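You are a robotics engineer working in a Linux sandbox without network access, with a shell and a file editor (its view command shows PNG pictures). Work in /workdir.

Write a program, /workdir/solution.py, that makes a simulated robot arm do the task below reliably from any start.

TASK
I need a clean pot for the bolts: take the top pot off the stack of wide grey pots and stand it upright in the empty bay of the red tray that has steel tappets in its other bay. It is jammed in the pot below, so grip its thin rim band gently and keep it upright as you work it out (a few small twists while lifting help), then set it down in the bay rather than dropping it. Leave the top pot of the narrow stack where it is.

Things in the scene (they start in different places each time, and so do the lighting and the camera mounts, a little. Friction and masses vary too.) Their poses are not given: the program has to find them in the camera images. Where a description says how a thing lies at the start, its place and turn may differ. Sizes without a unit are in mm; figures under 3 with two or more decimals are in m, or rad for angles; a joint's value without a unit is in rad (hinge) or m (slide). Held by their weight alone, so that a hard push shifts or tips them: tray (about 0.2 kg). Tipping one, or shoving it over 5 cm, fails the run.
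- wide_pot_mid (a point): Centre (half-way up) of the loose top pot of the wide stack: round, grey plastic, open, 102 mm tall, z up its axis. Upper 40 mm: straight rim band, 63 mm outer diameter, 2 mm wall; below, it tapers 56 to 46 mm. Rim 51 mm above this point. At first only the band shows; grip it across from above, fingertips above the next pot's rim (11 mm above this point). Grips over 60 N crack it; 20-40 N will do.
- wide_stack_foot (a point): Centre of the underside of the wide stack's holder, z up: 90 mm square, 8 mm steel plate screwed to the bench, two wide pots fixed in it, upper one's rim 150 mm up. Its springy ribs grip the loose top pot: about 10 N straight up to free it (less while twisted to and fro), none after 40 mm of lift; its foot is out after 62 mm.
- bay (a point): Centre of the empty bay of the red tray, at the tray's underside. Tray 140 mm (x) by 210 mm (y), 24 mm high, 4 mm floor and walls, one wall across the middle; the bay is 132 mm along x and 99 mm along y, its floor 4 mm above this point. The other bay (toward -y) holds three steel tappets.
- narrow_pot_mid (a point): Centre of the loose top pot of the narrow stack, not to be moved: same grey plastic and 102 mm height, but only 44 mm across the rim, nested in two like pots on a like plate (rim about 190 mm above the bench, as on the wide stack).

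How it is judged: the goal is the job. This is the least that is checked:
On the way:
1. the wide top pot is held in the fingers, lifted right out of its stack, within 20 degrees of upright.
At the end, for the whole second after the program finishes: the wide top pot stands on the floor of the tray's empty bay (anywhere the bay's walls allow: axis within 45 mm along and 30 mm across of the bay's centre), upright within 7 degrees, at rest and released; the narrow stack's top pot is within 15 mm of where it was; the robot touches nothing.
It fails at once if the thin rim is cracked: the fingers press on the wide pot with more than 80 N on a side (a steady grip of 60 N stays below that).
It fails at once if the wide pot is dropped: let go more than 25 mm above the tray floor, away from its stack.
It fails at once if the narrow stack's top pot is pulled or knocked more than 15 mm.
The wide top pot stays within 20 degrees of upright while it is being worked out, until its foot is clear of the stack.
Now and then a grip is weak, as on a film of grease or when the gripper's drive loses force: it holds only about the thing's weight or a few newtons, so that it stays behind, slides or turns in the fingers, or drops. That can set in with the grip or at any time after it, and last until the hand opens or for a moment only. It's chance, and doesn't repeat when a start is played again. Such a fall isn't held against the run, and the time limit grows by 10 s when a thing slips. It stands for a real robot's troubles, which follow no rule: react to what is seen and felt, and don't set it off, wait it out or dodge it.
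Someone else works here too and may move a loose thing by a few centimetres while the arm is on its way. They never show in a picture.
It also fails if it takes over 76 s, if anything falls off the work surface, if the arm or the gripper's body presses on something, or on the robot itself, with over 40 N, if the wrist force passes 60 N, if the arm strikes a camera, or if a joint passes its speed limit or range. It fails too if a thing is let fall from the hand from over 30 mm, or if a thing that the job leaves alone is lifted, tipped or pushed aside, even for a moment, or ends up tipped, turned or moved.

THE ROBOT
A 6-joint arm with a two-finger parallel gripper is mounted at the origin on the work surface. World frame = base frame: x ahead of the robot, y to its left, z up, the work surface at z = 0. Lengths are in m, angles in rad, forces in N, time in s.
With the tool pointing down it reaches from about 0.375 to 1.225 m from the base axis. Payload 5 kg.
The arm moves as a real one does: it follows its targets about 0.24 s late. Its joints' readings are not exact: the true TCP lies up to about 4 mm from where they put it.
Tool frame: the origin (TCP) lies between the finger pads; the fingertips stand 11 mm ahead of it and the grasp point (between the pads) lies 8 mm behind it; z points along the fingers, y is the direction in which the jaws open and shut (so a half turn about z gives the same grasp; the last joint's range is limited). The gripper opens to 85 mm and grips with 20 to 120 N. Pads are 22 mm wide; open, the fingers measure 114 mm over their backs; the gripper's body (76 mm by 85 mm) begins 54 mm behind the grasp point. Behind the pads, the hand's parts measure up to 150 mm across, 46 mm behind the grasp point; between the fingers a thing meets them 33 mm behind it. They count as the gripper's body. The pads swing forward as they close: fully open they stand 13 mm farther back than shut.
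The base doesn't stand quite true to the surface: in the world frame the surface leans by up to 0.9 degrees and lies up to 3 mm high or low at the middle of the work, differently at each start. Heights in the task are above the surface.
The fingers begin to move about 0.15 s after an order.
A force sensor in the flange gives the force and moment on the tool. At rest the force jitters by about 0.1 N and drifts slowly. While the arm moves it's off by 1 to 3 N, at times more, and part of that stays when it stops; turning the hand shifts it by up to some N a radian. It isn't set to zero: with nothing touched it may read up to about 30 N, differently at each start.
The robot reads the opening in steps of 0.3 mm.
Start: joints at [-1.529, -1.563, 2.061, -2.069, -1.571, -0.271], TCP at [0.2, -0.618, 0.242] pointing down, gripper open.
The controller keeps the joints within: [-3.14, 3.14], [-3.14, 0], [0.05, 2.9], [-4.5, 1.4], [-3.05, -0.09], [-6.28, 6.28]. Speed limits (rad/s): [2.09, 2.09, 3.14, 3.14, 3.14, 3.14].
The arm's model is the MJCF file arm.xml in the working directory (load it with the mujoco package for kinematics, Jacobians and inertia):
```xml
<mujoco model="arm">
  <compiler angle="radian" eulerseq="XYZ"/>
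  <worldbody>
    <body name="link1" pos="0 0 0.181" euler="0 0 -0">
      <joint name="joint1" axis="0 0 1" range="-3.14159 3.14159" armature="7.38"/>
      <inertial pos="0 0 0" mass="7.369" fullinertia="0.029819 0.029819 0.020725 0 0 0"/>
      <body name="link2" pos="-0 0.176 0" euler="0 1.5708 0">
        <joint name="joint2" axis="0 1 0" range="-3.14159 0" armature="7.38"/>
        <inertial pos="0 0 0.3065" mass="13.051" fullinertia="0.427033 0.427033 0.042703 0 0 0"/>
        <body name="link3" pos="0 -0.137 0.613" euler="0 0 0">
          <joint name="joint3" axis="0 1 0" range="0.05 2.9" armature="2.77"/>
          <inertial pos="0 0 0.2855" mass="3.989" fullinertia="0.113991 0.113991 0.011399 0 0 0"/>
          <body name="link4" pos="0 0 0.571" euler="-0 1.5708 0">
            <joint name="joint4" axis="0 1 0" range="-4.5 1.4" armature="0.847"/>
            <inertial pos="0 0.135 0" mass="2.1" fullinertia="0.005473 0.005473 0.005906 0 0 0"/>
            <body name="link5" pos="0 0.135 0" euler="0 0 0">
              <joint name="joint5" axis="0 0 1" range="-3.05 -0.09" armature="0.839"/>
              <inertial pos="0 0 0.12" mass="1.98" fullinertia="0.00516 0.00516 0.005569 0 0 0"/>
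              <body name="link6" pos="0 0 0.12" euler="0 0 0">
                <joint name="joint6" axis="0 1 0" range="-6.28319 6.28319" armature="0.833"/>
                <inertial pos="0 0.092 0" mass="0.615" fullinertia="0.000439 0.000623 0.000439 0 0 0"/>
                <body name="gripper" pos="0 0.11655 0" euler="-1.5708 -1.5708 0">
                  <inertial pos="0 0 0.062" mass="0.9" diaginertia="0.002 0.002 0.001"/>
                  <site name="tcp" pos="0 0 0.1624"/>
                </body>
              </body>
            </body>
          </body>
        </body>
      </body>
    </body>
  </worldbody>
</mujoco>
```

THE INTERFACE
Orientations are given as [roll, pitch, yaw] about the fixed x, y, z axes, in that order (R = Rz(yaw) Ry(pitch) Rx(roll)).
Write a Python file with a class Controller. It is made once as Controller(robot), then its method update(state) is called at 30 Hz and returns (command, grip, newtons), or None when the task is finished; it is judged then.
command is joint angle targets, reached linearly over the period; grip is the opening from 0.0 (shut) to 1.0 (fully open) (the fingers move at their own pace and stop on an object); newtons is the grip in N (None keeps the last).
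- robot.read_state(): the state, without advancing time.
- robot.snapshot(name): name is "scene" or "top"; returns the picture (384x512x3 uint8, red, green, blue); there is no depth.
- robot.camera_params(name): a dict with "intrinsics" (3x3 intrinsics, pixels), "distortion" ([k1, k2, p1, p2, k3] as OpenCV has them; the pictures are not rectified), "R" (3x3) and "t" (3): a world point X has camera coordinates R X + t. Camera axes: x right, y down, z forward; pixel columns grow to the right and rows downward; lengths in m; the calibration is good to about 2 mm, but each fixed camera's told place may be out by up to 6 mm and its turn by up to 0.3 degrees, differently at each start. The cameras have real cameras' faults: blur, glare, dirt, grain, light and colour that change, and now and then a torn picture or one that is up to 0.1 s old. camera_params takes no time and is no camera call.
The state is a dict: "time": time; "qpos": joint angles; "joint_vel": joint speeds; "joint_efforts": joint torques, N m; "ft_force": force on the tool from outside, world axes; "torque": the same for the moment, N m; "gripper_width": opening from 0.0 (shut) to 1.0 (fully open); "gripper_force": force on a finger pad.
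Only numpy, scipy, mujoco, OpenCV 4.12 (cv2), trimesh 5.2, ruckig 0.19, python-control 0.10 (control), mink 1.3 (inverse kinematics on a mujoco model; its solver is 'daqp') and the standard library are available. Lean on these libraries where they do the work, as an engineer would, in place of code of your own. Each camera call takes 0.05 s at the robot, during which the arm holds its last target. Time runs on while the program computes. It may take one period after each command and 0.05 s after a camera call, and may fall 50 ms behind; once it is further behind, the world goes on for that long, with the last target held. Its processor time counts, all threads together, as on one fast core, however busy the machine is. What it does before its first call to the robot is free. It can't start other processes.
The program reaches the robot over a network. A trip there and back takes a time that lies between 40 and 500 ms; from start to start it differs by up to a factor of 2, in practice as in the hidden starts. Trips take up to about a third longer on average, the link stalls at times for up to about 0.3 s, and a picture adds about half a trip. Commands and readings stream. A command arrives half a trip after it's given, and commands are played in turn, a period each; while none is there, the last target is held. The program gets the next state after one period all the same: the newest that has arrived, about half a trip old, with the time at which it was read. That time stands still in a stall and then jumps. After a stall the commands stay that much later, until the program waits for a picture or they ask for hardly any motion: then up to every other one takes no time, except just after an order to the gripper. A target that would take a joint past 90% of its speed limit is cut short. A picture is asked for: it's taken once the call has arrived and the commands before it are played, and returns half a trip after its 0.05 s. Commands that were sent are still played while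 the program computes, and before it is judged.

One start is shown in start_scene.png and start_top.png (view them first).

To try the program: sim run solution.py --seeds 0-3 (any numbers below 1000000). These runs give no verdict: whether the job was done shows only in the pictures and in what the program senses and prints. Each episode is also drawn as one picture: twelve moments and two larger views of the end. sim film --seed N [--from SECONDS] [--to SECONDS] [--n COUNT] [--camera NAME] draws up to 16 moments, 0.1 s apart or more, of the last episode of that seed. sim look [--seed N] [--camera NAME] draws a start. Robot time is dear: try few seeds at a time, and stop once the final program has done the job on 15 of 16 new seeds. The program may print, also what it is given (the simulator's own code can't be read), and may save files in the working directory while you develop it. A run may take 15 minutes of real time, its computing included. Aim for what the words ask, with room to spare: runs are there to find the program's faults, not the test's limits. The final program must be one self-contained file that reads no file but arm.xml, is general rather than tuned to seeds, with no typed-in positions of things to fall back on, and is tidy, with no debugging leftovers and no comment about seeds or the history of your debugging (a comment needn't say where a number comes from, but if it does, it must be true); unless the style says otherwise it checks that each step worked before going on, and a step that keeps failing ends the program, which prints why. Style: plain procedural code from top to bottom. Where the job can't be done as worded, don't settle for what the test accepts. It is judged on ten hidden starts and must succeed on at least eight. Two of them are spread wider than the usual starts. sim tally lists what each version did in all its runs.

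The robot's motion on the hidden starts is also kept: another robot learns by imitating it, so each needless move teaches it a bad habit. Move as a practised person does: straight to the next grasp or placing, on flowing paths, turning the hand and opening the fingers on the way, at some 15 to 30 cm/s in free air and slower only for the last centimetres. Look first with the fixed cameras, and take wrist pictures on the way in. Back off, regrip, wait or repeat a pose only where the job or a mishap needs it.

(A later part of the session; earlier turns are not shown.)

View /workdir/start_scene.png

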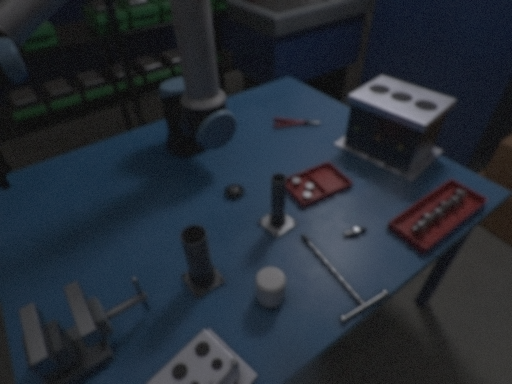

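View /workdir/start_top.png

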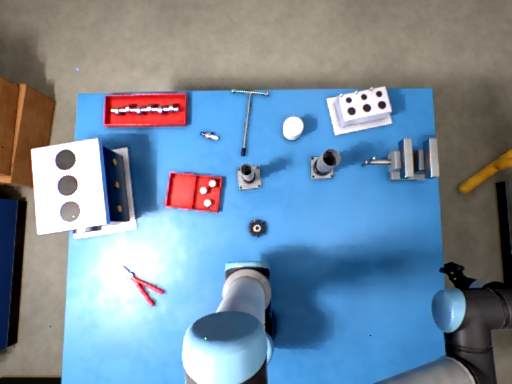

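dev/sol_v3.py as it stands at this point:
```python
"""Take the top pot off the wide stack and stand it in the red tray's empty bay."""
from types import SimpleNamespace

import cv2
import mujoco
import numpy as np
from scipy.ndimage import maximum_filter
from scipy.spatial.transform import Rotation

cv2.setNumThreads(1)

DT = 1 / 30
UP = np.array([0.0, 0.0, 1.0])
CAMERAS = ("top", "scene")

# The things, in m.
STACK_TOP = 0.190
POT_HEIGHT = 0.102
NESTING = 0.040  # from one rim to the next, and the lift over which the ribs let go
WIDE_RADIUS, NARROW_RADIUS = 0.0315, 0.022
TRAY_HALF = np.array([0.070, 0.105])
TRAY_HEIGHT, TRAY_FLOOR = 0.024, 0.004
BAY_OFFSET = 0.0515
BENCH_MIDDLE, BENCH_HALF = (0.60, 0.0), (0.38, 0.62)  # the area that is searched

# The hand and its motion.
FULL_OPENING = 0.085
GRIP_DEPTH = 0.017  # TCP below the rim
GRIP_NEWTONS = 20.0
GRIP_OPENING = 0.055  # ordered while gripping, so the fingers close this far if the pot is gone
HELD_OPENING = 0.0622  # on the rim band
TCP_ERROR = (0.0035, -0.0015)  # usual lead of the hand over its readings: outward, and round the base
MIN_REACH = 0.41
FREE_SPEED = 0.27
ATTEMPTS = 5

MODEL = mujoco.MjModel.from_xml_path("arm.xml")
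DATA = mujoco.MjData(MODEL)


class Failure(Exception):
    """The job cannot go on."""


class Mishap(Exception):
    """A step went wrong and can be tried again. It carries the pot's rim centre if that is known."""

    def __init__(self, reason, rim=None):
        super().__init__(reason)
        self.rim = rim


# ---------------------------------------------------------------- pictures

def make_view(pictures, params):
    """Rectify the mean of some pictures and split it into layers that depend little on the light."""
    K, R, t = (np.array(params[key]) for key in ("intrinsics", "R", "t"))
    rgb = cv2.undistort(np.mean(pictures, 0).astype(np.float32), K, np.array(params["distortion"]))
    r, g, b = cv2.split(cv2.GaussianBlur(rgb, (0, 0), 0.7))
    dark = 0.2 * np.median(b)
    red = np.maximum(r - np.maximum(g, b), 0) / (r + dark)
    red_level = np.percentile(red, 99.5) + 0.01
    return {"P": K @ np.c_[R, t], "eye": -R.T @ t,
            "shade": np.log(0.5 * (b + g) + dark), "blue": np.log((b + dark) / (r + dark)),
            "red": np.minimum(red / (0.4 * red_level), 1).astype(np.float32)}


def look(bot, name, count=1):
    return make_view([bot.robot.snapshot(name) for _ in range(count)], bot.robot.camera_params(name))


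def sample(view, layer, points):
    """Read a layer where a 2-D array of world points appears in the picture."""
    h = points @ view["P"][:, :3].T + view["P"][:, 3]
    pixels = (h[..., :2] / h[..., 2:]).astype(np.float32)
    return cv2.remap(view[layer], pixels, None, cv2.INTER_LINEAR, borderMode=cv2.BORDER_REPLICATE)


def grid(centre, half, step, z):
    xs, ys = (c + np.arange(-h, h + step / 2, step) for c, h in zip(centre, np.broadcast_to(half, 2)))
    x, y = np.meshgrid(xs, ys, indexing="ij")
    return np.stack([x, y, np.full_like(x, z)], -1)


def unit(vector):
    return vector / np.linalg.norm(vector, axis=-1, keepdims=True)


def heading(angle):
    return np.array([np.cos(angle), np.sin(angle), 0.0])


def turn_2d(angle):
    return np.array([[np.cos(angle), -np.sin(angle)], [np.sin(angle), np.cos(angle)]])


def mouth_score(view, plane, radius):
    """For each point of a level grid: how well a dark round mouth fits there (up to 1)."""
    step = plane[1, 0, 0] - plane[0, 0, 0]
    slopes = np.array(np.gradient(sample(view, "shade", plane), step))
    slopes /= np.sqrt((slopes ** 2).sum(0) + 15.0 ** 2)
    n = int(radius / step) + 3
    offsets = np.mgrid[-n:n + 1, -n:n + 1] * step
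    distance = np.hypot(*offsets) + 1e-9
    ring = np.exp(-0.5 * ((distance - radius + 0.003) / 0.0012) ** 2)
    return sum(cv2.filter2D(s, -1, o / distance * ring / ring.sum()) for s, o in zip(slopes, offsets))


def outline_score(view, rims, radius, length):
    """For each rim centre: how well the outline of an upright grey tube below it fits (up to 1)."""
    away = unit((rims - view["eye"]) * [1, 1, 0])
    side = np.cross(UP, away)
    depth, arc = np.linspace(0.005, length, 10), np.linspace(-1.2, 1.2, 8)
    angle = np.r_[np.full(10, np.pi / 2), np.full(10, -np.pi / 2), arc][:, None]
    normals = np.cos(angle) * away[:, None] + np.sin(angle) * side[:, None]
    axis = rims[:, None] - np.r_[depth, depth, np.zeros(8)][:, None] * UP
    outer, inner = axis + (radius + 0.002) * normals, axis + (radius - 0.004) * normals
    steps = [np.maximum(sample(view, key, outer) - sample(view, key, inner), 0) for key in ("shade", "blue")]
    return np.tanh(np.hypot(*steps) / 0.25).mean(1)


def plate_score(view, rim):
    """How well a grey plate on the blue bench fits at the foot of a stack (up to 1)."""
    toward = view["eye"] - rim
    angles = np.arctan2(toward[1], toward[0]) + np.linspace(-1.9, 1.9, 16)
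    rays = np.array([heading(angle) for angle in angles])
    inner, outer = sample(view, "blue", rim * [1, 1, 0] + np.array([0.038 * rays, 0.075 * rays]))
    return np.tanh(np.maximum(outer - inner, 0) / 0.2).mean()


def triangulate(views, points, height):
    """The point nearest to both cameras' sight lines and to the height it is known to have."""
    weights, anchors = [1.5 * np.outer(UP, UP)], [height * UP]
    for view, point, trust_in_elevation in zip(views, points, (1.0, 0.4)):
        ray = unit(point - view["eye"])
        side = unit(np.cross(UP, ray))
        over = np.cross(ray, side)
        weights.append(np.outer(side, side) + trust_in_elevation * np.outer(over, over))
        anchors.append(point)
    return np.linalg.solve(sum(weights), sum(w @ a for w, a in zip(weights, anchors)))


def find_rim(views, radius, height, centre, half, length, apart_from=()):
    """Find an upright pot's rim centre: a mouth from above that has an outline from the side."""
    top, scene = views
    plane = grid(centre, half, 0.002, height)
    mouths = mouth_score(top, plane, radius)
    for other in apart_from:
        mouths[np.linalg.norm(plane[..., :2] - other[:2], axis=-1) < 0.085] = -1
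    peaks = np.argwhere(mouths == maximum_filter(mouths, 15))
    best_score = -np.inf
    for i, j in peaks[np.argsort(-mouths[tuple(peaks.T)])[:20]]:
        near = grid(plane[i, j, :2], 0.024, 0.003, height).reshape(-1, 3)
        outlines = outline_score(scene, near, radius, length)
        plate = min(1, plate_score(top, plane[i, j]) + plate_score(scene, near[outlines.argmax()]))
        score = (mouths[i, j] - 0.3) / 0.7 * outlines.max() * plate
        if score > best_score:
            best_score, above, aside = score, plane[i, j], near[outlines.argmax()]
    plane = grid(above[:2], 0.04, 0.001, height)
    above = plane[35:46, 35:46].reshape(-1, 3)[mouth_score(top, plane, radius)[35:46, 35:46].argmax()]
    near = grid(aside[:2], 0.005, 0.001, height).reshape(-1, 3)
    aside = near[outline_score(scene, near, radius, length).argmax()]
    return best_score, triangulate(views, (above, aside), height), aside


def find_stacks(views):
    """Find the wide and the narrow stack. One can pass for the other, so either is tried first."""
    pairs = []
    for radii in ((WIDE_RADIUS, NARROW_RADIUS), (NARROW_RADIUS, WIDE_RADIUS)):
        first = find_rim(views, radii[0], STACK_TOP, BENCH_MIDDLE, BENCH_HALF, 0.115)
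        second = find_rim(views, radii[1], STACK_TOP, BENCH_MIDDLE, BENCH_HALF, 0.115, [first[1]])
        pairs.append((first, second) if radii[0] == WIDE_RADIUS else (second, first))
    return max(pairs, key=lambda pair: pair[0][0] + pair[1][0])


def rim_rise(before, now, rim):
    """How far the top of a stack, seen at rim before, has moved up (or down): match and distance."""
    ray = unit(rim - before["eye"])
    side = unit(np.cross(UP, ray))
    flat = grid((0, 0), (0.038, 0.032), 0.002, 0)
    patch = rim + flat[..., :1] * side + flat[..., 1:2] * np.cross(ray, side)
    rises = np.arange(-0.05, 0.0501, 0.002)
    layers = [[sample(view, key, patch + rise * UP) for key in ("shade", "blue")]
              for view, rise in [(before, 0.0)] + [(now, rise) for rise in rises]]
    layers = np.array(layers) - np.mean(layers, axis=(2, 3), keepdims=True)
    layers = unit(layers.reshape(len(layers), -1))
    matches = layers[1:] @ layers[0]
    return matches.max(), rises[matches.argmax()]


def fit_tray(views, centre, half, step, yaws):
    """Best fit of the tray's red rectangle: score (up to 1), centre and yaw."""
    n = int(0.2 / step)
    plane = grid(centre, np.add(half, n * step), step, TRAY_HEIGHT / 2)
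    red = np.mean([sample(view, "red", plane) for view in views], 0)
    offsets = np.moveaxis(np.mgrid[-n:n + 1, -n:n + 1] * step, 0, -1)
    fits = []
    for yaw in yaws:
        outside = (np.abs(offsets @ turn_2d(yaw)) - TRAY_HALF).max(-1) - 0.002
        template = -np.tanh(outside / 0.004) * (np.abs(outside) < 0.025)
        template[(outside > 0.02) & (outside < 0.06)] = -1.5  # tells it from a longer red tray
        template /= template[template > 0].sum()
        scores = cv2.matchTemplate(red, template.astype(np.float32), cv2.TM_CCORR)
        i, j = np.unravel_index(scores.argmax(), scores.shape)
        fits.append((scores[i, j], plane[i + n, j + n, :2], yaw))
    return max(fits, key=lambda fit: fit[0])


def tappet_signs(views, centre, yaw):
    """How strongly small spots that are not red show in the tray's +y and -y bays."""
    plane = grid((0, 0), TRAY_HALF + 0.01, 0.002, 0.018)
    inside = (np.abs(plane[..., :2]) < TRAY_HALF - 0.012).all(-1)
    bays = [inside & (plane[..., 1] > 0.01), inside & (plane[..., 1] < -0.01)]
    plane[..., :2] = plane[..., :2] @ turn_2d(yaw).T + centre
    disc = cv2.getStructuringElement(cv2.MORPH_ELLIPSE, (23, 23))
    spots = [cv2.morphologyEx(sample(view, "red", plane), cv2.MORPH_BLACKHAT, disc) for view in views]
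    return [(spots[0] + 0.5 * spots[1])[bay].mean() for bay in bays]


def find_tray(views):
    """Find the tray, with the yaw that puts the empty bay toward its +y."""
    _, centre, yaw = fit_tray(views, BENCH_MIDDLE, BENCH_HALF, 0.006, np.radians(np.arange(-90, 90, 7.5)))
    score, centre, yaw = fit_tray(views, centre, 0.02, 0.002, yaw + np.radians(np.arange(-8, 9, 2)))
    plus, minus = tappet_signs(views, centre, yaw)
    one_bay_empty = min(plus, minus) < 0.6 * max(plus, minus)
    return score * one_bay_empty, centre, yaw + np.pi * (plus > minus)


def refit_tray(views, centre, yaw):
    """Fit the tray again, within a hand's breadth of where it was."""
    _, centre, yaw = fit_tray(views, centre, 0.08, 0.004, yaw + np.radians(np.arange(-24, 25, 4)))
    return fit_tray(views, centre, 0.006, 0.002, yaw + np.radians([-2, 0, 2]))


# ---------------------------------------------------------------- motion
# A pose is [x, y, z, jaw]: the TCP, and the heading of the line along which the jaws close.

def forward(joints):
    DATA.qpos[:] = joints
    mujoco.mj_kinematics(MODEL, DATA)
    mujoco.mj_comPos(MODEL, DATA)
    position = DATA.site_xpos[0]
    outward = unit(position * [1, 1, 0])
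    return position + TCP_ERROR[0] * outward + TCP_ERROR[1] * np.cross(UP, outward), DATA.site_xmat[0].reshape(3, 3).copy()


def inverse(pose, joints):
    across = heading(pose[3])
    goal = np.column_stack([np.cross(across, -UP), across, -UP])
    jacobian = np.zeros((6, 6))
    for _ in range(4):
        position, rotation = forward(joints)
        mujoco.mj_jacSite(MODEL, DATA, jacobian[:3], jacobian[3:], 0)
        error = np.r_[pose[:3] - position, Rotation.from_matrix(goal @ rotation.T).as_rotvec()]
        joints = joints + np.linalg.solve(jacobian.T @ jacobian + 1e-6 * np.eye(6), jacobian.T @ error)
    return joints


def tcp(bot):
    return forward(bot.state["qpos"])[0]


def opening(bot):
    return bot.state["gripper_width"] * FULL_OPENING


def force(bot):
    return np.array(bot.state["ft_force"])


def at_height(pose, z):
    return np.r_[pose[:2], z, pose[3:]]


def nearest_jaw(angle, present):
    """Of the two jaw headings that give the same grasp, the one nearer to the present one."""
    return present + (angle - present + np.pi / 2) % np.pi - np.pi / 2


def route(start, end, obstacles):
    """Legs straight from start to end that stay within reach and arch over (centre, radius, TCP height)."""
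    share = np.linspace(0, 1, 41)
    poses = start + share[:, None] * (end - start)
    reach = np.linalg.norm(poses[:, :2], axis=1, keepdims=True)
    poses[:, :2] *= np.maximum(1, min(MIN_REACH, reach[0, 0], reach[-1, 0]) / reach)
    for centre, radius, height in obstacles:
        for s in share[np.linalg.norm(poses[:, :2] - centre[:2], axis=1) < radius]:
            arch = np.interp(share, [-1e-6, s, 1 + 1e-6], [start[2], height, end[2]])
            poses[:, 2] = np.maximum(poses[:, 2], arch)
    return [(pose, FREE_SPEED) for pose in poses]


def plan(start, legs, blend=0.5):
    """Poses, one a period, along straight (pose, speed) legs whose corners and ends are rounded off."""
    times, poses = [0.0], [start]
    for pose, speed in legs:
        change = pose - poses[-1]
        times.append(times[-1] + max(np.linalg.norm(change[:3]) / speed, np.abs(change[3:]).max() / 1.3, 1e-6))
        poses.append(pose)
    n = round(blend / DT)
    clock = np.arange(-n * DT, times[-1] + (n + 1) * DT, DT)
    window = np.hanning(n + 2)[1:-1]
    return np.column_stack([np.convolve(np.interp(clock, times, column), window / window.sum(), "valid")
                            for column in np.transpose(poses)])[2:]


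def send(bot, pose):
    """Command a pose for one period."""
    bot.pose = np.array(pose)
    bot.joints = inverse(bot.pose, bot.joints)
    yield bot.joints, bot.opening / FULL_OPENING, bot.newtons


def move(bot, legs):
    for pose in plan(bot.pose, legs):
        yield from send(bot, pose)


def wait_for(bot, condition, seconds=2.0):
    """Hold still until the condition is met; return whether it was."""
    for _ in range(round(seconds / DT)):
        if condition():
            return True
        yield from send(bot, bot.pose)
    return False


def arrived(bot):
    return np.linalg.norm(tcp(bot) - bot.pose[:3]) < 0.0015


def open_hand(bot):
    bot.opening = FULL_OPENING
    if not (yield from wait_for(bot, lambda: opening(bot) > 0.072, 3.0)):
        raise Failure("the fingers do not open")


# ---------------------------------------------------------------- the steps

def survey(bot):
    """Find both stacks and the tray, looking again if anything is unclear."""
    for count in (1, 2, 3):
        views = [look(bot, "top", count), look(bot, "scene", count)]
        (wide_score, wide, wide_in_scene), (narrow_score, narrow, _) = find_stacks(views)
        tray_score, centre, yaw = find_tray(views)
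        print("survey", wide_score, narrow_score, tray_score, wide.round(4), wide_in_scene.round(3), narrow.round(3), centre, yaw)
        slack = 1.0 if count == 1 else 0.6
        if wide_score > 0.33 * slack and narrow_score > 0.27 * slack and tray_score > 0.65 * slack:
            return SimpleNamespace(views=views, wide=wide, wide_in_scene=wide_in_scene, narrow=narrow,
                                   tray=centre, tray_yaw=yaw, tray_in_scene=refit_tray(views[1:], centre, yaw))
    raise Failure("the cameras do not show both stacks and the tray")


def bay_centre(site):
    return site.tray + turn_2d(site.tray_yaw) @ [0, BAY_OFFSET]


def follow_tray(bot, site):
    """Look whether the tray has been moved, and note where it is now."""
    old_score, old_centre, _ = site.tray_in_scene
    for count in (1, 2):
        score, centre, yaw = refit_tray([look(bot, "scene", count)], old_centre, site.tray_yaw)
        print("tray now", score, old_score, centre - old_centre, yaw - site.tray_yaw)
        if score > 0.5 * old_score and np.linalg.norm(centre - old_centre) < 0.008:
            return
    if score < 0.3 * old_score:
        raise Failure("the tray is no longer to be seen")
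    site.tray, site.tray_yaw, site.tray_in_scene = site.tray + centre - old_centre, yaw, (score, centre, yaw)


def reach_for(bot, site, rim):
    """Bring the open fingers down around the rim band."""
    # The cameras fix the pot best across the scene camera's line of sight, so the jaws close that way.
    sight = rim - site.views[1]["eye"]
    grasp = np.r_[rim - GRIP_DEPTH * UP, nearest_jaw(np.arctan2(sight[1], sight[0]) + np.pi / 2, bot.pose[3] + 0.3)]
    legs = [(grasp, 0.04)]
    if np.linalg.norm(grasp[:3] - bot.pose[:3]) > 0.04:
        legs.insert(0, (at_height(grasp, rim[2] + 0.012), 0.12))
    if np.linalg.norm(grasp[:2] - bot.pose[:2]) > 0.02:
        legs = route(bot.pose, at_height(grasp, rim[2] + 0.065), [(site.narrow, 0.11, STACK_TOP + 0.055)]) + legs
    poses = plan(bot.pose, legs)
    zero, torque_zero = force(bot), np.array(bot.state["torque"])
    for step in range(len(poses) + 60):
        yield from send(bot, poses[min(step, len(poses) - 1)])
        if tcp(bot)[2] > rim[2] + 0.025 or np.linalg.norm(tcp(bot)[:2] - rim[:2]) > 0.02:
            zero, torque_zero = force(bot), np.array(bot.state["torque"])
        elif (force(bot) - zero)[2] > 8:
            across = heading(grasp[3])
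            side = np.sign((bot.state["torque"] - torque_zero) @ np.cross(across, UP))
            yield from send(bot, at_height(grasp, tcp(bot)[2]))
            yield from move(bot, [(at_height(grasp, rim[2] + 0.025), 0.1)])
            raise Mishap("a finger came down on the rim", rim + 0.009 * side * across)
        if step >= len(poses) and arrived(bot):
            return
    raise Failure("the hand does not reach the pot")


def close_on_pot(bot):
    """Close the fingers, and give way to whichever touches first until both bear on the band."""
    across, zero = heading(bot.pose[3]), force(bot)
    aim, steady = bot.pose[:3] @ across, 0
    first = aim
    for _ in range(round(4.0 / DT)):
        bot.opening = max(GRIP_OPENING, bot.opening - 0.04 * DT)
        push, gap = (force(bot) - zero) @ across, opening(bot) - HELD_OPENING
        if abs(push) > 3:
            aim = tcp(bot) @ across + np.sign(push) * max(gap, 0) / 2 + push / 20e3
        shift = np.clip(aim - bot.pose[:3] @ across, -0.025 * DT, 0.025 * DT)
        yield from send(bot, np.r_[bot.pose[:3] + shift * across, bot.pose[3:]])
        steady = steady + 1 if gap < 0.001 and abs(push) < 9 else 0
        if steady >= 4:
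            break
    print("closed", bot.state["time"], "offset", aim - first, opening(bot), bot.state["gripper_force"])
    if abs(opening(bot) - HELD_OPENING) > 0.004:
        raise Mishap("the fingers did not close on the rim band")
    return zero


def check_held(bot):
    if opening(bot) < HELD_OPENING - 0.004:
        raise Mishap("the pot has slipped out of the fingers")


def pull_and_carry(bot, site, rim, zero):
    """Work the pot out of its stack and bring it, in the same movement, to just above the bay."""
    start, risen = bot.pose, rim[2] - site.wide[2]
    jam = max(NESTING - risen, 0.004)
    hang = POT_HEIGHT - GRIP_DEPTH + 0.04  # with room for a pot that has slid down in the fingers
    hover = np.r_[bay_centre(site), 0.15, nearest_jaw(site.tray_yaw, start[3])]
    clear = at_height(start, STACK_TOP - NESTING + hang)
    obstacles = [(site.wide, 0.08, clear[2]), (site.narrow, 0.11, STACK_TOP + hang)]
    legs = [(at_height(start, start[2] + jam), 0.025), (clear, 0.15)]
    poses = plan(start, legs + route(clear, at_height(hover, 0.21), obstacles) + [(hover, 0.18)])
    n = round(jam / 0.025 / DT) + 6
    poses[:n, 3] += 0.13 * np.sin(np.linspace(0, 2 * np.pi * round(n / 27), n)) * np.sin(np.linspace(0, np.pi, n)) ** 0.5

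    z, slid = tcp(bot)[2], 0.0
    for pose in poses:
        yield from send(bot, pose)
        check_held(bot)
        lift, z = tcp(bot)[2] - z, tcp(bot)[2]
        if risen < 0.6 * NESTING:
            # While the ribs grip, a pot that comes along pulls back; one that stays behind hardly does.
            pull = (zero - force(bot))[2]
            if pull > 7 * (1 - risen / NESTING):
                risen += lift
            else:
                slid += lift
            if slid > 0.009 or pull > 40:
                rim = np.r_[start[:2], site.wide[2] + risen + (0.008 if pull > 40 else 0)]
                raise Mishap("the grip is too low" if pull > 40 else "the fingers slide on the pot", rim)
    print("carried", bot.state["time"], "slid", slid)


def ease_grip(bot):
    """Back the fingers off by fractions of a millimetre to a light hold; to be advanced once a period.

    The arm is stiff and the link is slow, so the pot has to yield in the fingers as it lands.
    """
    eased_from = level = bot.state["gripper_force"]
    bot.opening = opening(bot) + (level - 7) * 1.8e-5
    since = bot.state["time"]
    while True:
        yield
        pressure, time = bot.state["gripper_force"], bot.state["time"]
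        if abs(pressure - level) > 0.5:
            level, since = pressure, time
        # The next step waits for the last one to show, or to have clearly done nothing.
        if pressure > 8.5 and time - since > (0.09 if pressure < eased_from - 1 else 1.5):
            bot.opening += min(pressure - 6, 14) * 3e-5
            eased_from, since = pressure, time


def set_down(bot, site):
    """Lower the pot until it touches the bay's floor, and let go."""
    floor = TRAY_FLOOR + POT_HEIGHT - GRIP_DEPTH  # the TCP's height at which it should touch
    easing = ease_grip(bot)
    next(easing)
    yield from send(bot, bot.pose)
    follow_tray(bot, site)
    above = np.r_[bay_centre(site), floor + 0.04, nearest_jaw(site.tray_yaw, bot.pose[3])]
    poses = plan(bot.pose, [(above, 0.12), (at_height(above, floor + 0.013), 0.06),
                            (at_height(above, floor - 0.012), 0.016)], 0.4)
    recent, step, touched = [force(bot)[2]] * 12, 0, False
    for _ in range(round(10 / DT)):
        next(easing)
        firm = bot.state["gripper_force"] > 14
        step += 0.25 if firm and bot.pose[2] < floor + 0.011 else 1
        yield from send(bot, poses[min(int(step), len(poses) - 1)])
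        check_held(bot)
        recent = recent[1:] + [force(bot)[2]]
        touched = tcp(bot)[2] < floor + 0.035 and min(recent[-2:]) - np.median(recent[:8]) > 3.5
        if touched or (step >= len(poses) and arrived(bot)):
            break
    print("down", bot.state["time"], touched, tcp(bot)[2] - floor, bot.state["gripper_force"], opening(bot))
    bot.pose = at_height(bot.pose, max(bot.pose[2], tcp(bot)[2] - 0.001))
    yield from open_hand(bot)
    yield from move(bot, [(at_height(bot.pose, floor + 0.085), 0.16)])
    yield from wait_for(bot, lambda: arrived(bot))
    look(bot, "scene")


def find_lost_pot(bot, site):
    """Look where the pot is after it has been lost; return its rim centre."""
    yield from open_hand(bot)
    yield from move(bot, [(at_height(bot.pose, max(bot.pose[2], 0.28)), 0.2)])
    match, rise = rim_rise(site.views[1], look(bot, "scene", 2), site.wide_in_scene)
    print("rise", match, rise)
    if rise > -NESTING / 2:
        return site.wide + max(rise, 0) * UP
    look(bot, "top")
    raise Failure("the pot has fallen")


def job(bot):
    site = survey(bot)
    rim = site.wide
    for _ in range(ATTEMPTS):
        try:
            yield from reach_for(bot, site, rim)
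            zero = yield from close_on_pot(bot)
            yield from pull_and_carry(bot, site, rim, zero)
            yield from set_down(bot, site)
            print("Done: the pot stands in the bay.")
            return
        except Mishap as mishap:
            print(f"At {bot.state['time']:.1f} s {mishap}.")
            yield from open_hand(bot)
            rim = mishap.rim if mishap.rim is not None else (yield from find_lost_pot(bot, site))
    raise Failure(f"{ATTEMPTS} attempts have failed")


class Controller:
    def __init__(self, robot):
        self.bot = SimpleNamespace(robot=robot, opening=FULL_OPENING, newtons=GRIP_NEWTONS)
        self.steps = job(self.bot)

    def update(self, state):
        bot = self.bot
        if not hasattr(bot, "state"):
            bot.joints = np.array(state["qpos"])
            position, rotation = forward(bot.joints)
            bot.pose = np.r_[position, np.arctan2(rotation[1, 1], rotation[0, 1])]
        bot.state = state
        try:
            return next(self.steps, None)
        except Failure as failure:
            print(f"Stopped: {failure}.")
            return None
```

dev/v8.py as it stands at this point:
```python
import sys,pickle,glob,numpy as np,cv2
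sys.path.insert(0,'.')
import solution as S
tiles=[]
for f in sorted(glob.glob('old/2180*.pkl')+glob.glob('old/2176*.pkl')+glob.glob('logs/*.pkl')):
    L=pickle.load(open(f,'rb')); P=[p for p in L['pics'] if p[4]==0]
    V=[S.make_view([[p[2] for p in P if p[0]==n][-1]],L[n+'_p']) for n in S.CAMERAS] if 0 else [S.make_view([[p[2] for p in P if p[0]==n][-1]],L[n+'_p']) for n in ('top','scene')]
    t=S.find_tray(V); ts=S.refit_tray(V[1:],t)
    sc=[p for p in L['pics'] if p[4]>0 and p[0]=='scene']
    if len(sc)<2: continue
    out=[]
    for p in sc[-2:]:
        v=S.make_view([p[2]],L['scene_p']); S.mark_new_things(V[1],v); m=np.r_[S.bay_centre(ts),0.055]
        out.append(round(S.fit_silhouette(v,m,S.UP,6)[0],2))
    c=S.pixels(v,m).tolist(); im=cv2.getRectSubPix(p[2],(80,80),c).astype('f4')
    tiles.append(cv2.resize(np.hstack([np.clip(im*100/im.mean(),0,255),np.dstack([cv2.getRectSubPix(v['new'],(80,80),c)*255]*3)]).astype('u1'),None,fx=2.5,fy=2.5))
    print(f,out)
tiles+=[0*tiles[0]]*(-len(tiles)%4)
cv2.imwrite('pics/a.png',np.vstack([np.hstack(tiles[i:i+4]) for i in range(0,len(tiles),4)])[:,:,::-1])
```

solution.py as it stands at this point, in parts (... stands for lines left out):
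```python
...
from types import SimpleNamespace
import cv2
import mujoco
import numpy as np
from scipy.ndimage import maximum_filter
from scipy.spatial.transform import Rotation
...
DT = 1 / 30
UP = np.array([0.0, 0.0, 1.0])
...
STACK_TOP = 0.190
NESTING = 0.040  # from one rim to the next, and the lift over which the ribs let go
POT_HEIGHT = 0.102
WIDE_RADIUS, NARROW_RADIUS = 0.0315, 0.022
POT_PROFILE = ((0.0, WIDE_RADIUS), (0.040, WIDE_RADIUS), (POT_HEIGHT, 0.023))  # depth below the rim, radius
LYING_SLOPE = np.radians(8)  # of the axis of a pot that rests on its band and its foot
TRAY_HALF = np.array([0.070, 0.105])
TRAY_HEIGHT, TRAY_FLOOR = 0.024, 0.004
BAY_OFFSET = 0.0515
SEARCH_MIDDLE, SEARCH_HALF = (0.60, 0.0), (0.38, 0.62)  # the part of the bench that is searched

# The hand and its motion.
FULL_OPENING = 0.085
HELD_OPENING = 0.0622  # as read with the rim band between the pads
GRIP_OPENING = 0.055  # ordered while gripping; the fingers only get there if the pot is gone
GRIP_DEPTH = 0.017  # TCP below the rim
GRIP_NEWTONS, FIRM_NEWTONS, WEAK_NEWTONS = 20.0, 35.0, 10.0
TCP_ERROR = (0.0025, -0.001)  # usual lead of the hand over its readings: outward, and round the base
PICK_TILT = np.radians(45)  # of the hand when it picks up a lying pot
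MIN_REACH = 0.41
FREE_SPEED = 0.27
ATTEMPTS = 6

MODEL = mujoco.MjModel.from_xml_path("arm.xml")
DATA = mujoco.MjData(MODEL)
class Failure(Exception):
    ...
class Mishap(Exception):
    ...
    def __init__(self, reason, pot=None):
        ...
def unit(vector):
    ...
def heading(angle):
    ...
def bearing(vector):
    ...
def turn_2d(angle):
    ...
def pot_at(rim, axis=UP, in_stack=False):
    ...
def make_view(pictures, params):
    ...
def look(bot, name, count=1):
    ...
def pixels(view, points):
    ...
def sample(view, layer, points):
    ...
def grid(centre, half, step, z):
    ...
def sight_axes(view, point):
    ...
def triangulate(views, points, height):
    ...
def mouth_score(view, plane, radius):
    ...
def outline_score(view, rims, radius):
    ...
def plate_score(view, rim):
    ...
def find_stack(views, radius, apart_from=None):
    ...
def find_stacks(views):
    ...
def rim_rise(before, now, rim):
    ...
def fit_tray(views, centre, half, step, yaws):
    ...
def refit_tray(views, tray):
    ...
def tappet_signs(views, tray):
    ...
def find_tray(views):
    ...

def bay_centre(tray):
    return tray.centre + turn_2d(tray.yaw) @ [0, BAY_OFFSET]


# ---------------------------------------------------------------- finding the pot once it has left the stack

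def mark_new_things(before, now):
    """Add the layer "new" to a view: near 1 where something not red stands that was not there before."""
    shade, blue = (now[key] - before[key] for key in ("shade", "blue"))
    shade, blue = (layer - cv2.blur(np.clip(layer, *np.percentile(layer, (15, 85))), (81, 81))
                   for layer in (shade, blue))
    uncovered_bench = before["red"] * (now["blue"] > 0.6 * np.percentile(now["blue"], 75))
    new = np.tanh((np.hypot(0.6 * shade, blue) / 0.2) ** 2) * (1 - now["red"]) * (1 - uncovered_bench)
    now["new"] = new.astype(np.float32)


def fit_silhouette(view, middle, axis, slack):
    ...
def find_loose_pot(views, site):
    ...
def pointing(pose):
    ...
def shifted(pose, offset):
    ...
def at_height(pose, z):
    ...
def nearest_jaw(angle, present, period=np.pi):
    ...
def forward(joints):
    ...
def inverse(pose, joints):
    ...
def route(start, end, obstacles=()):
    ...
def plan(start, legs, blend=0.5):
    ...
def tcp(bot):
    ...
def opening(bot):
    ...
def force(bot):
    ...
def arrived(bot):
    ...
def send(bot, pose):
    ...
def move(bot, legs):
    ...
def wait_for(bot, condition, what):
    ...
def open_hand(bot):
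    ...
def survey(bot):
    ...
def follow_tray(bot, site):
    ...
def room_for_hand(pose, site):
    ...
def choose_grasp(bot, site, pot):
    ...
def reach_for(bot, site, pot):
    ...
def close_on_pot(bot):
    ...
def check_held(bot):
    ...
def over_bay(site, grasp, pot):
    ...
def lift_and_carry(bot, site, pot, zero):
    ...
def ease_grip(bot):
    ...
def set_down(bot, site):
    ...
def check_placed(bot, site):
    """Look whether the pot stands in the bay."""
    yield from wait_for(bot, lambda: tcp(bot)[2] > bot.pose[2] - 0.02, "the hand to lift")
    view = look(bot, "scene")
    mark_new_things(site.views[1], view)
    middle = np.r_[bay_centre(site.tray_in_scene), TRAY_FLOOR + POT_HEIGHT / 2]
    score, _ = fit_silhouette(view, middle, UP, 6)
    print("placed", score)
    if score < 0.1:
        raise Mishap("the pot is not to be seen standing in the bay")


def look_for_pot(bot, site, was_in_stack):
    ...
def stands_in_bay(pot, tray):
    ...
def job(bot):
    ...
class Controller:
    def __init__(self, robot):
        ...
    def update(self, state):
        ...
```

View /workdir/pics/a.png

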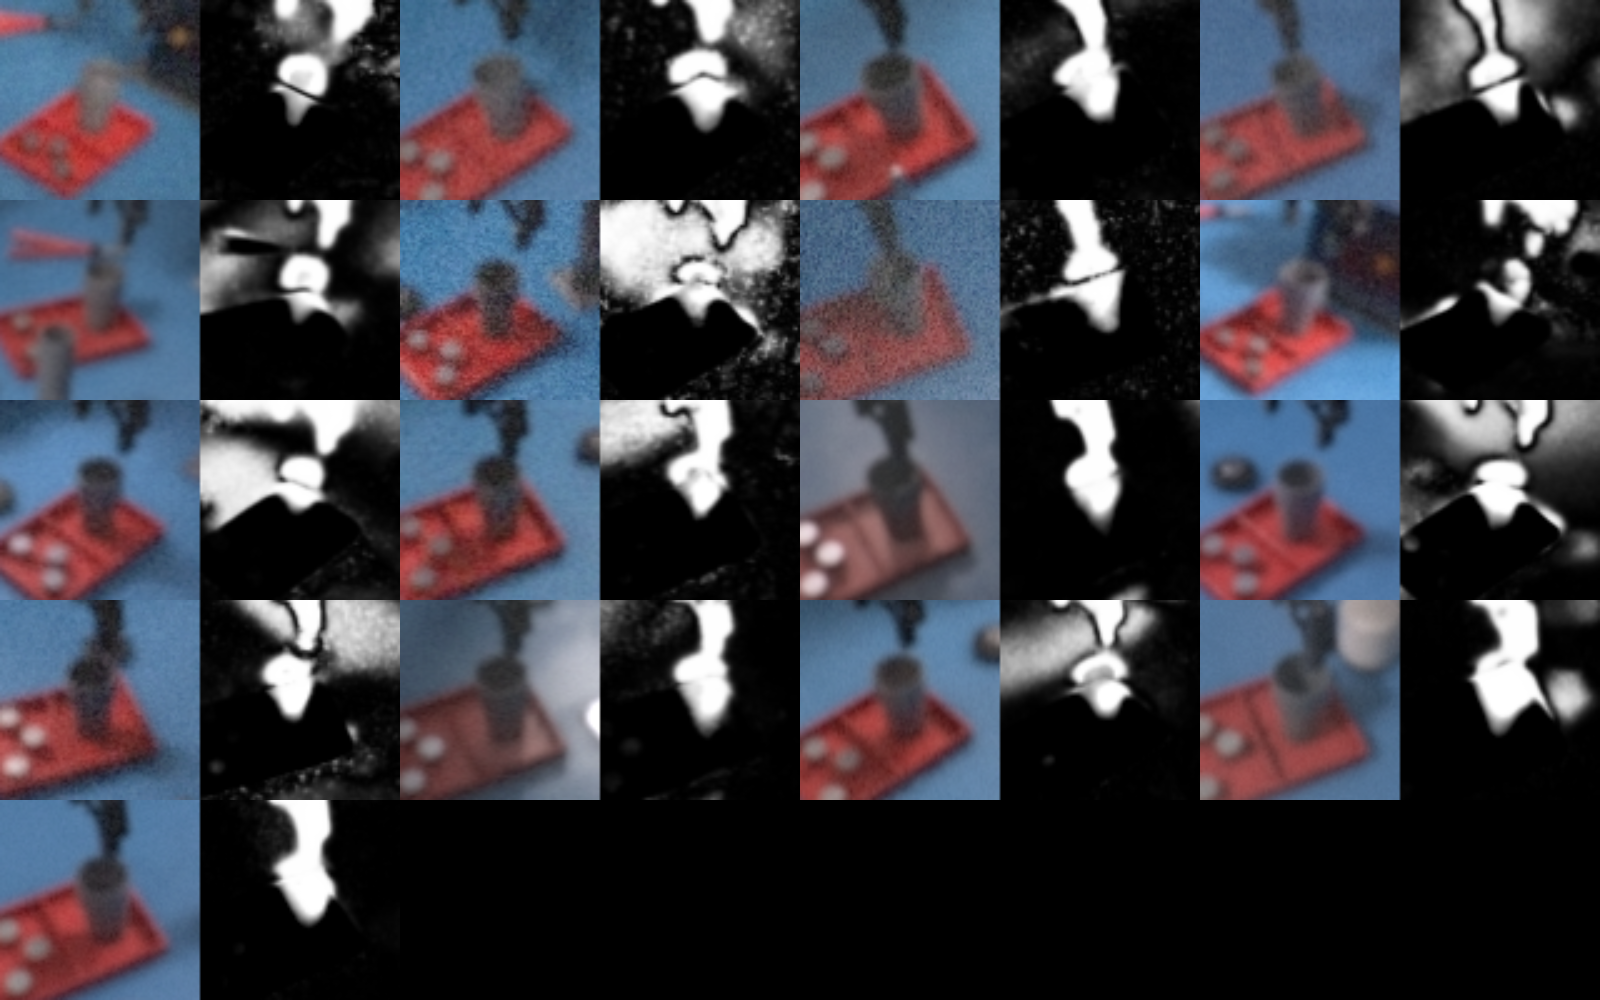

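```bash
cd /workdir; python - <<'E'
s=open('solution.py').read()
s=s.replace("TCP_ERROR = (0.0025, -0.001)","TCP_ERROR = (0.0035, -0.0015)")
s=s.replace('''def mark_new_things(''','''def standing_score(view, place):
    """How well both flanks of a pot that stands on the tray's floor, at or near a place, show (up to 1)."""
    rims = grid(place, 0.018, 0.002, TRAY_FLOOR + POT_HEIGHT).reshape(-1, 3)
    depth = np.linspace(0.0, 0.09, 12)[:, None]
    axis, radius = rims[:, None] - depth * UP, np.interp(depth, *np.transpose(POT_PROFILE))
    flanks = []
    for sign in (-1, 1):
        side = sign * sight_axes(view, rims[0])[0]
        shade, blue = (sample(view, key, axis + (radius + 0.005) * side) - sample(view, key, axis + (radius - 0.007) * side)
                       for key in ("shade", "blue"))
        flanks.append(np.tanh(np.hypot(np.maximum(shade, 0), blue) / 0.25).mean(1))
    return np.sqrt(flanks[0] * flanks[1]).max()


def mark_new_things(''')
s=s.replace('(1 - now["red"]) * (1 - unc','(1 - now["red"] ** 3) * (1 - unc')
open('solution.py','w').write(s)
s=open('dev/v8.py').read()
s=s.replace("for p in sc[-2:]:","for p in [P[-1],sc[-2],sc[-1]]:").replace("round(S.fit_silhouette(v,m,S.UP,6)[0],2)","round(float(S.standing_score(v,m)),2)")
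open('dev/v8.py','w').write(s)
E
python dev/v8.py
```

```text
logs/218326_20645.pkl [0.46, 0.61, 0.75]
logs/218326_20648.pkl [0.48, 0.62, 0.79]
logs/218326_20650.pkl [0.43, 0.64, 0.86]
logs/218326_20651.pkl [0.35, 0.65, 0.77]
logs/218358_21599.pkl [0.43, 0.68, 0.76]
logs/218361_21697.pkl [0.53, 0.74, 0.85]
logs/218362_21793.pkl [0.39, 0.52, 0.63]
old/217666_8099.pkl [0.42, 0.52, 0.61]
old/217666_8100.pkl [0.46, 0.69, 0.86]
old/217666_8102.pkl [0.55, 0.69, 0.89]
old/217666_8104.pkl [0.22, 0.53, 0.87]
old/218062_13564.pkl [0.49, 0.7, 0.85]
old/218062_13567.pkl [0.59, 0.73, 0.87]
old/218062_13568.pkl [0.39, 0.68, 0.81]
old/218062_13570.pkl [0.44, 0.74, 0.85]
old/218085_13770.pkl [0.41, 0.7, 0.7]
old/218090_14008.pkl [0.45, 0.78, 0.89]
```

```bash
cd /workdir; mv logs/* old; python - <<'E'
s=open('solution.py').read()
a=s.index('    view = look(bot, "scene")\n    mark_new');b=s.index('        raise Mishap("the pot is not to be seen')
s=s[:a]+'''    score = standing_score(look(bot, "scene"), bay_centre(site.tray_in_scene))
    print("placed", score)
    if score < 0.55:
'''+s[b:]
open('solution.py','w').write(s)
E
cat > dev/drop.py <<'E'

_L=Controller
class Controller(_L):
    n=0; p0=None
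    def update(s,st):
        out=_L.update(s,st)
        if out is None: return None
        b=s.c.bot
        if s.p0 is None and st['gripper_force']>10: s.p0=b.pose[:2].copy()
        if s.p0 is not None and s.n<8 and (s.n or np.linalg.norm(b.pose[:2]-s.p0)>DIST):
            s.n+=1; return out[0],0.8,out[2]
        return out
DIST=0.15
E
cat solution.py dev/tail.py dev/drop.py > dev/run.py; sim run dev/run.py --seeds 14-17 | cut -c1-330 | grep -v survey
```

```text
seed 14: ran (19.03 s, 0.49 s of it while the program computed)
  peaks (forces smoothed over 0.04 s; joint_speed as a share of its limit): {'wrist_N': 27.79, 'joint_speed': 0.82}
  printed:
    /workdir/logs/218765_27797.pkl
    closed 5.7333 offset 0.0033110373315749 0.0023602016340713294 0.06190468384074942 21.814243986736983
    At 9.2 s: the pot has slipped out of the fingers.
    rise -0.039999999999999994
    tray now 0.76122874 0.7596129 [0. 0.] 0.0
    loose 1.098509 [ 0.365 -0.142  0.03 ] [-0.99  0.    0.14] [0.72 1.04 1.02 0.95 0.89 0.81 0.74 0.67 0.62 0.59 0.57 0.56 0.54 0.51
     0.51 0.53 0.56 0.59 0.65 0.71 0.78 0.86 0.94 1.01 1.08 1.1  1.08 1.02
     0.94 0.87 0.8  0.74 0.69 0.64 0.59 0.56 0.53 0.52 0.54 0.55 0.6  0.63
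     0.68 0.73 0.79 0.86 0.94 1.   1.04]
    Stopped: the next pose is out of the arm's range.
seed 15: ran (37.56 s, 0.8 s of it while the program computed)
  peaks (forces smoothed over 0.04 s; joint_speed as a share of its limit): {'wrist_N': 16.26, 'joint_speed': 0.57}
  printed:
    /workdir/logs/218765_27799.pkl
    closed 9.375 offset -0.0012919604037180245 0.000827308323142234 0.062187353629976586 20.433228579349816
    At 12.9 s: the pot has slipped out of the fingers.
    rise -0.03799999999999999
    tray now 0.9334274 0.9320184 [0. 0.] 0.0
    loose 1.1186278 [0.547 0.237 0.029] [0.96 0.26 0.14] [0.65 1.08 1.12 1.12 1.1  1.08 1.05 1.02 0.96 0.91 0.84 0.77 0.7  0.68
     0.64 0.62 0.63 0.65 0.67 0.7  0.74 0.78 0.84 0.91 0.98 1.04 1.08 1.1
     1.08 1.06 1.04 1.04 1.02 0.97 0.91 0.85 0.79 0.75 0.71 0.7  0.68 0.7
     0.71 0.74 0.78 0.84 0.91 0.97 1.04]
    closed 27.0167 offset 0.0 0.0 0.062187353629976586 22.695836357522623
    carried 31.5417 slid 0.0 20.0
    tray now 0.8644114 0.9320184 [0.002 0.   ] -0.03
    down 34.325 True -0.006180045334033379 6.579354904342836 0.06303536299765808
    placed 0.7207863
    Done: the pot stands in the bay.
seed 16: stopped at 19.58 s: the arm or the gripper's body pressed on something with over 40 N (19.58 s, 0.5 s of it while the program computed)
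  peaks (forces smoothed over 0.04 s; joint_speed as a share of its limit): {'wrist_N': 55.11, 'joint_speed': 0.55}
  printed:
    /workdir/logs/218765_27800.pkl
    closed 7.4583 offset -0.004214359583406517 0.0032296993006462604 0.06190468384074942 21.855638273991644
    At 10.9 s: the pot has slipped out of the fingers.
    rise -0.03399999999999999
    tray now 0.90950304 0.90696746 [0. 0.] 0.0
    loose 1.1162977 [0.315 0.05  0.029] [-0.91 -0.38  0.14] [0.6  1.06 1.09 1.09 1.08 1.04 1.   0.95 0.9  0.88 0.83 0.79 0.74 0.69
     0.66 0.63 0.6  0.59 0.61 0.66 0.71 0.76 0.83 0.9  0.98 1.04 1.09 1.11
     1.12 1.1  1.07 1.03 0.98 0.93 0.87 0.83 0.78 0.72 0.69 0.67 0.66 0.65
     0.67 0.69 0.75 0.81 0.88 0.96 1.02]
    Stopped: the next pose is out of the arm's range.
seed 17: ran (33.82 s, 0.5 s of it while the program computed)
  peaks (forces smoothed over 0.04 s; joint_speed as a share of its limit): {'wrist_N': 18.27, 'joint_speed': 0.45}
  printed:
    /workdir/logs/218765_27801.pkl
    closed 7.15 offset -0.0011098723973333236 0.0011831036987257348 0.06190468384074942 20.59814102402015
    At 10.6 s: the pot has slipped out of the fingers.
    rise -0.044
    tray now 0.79245734 0.7925277 [0. 0.] 0.0
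    loose 0.74571174 [0.485 0.135 0.027] [0.38 0.91 0.14] [0.6  0.63 0.63 0.64 0.65 0.66 0.7  0.73 0.74 0.75 0.75 0.74 0.73 0.7
     0.7  0.69 0.68 0.68 0.68 0.67 0.65 0.64 0.62 0.62 0.61 0.61 0.62 0.64
     0.66 0.68 0.71 0.72 0.71 0.73 0.73 0.73 0.71 0.72 0.72 0.72 0.72 0.73
     0.74 0.74 0.72 0.69 0.69 0.65 0.64]
    closed 23.7917 offset 0.0 0.0 0.062470023419203755 22.10488001271642
    carried 28.4833 slid 0.0 20.0
    tray now 0.7749374 0.7925277 [0.002 0.   ] 0.0
    down 30.7083 True 0.001684003845736276 9.028113203637815 0.06303536299765808
    placed 0.8093084
    Done: the pot stands in the bay.
seed 14 drawn, picture: /workdir/pics/film_58_14.png
seed 15 drawn, picture: /workdir/pics/film_58_15.png
seed 16 drawn, picture: /workdir/pics/film_58_16.png
seed 17 drawn, picture: /workdir/pics/film_58_17.png
4 run
```

View /workdir/pics/film_58_15.png

View /workdir/pics/film_58_16.png

View /workdir/pics/film_58_17.png

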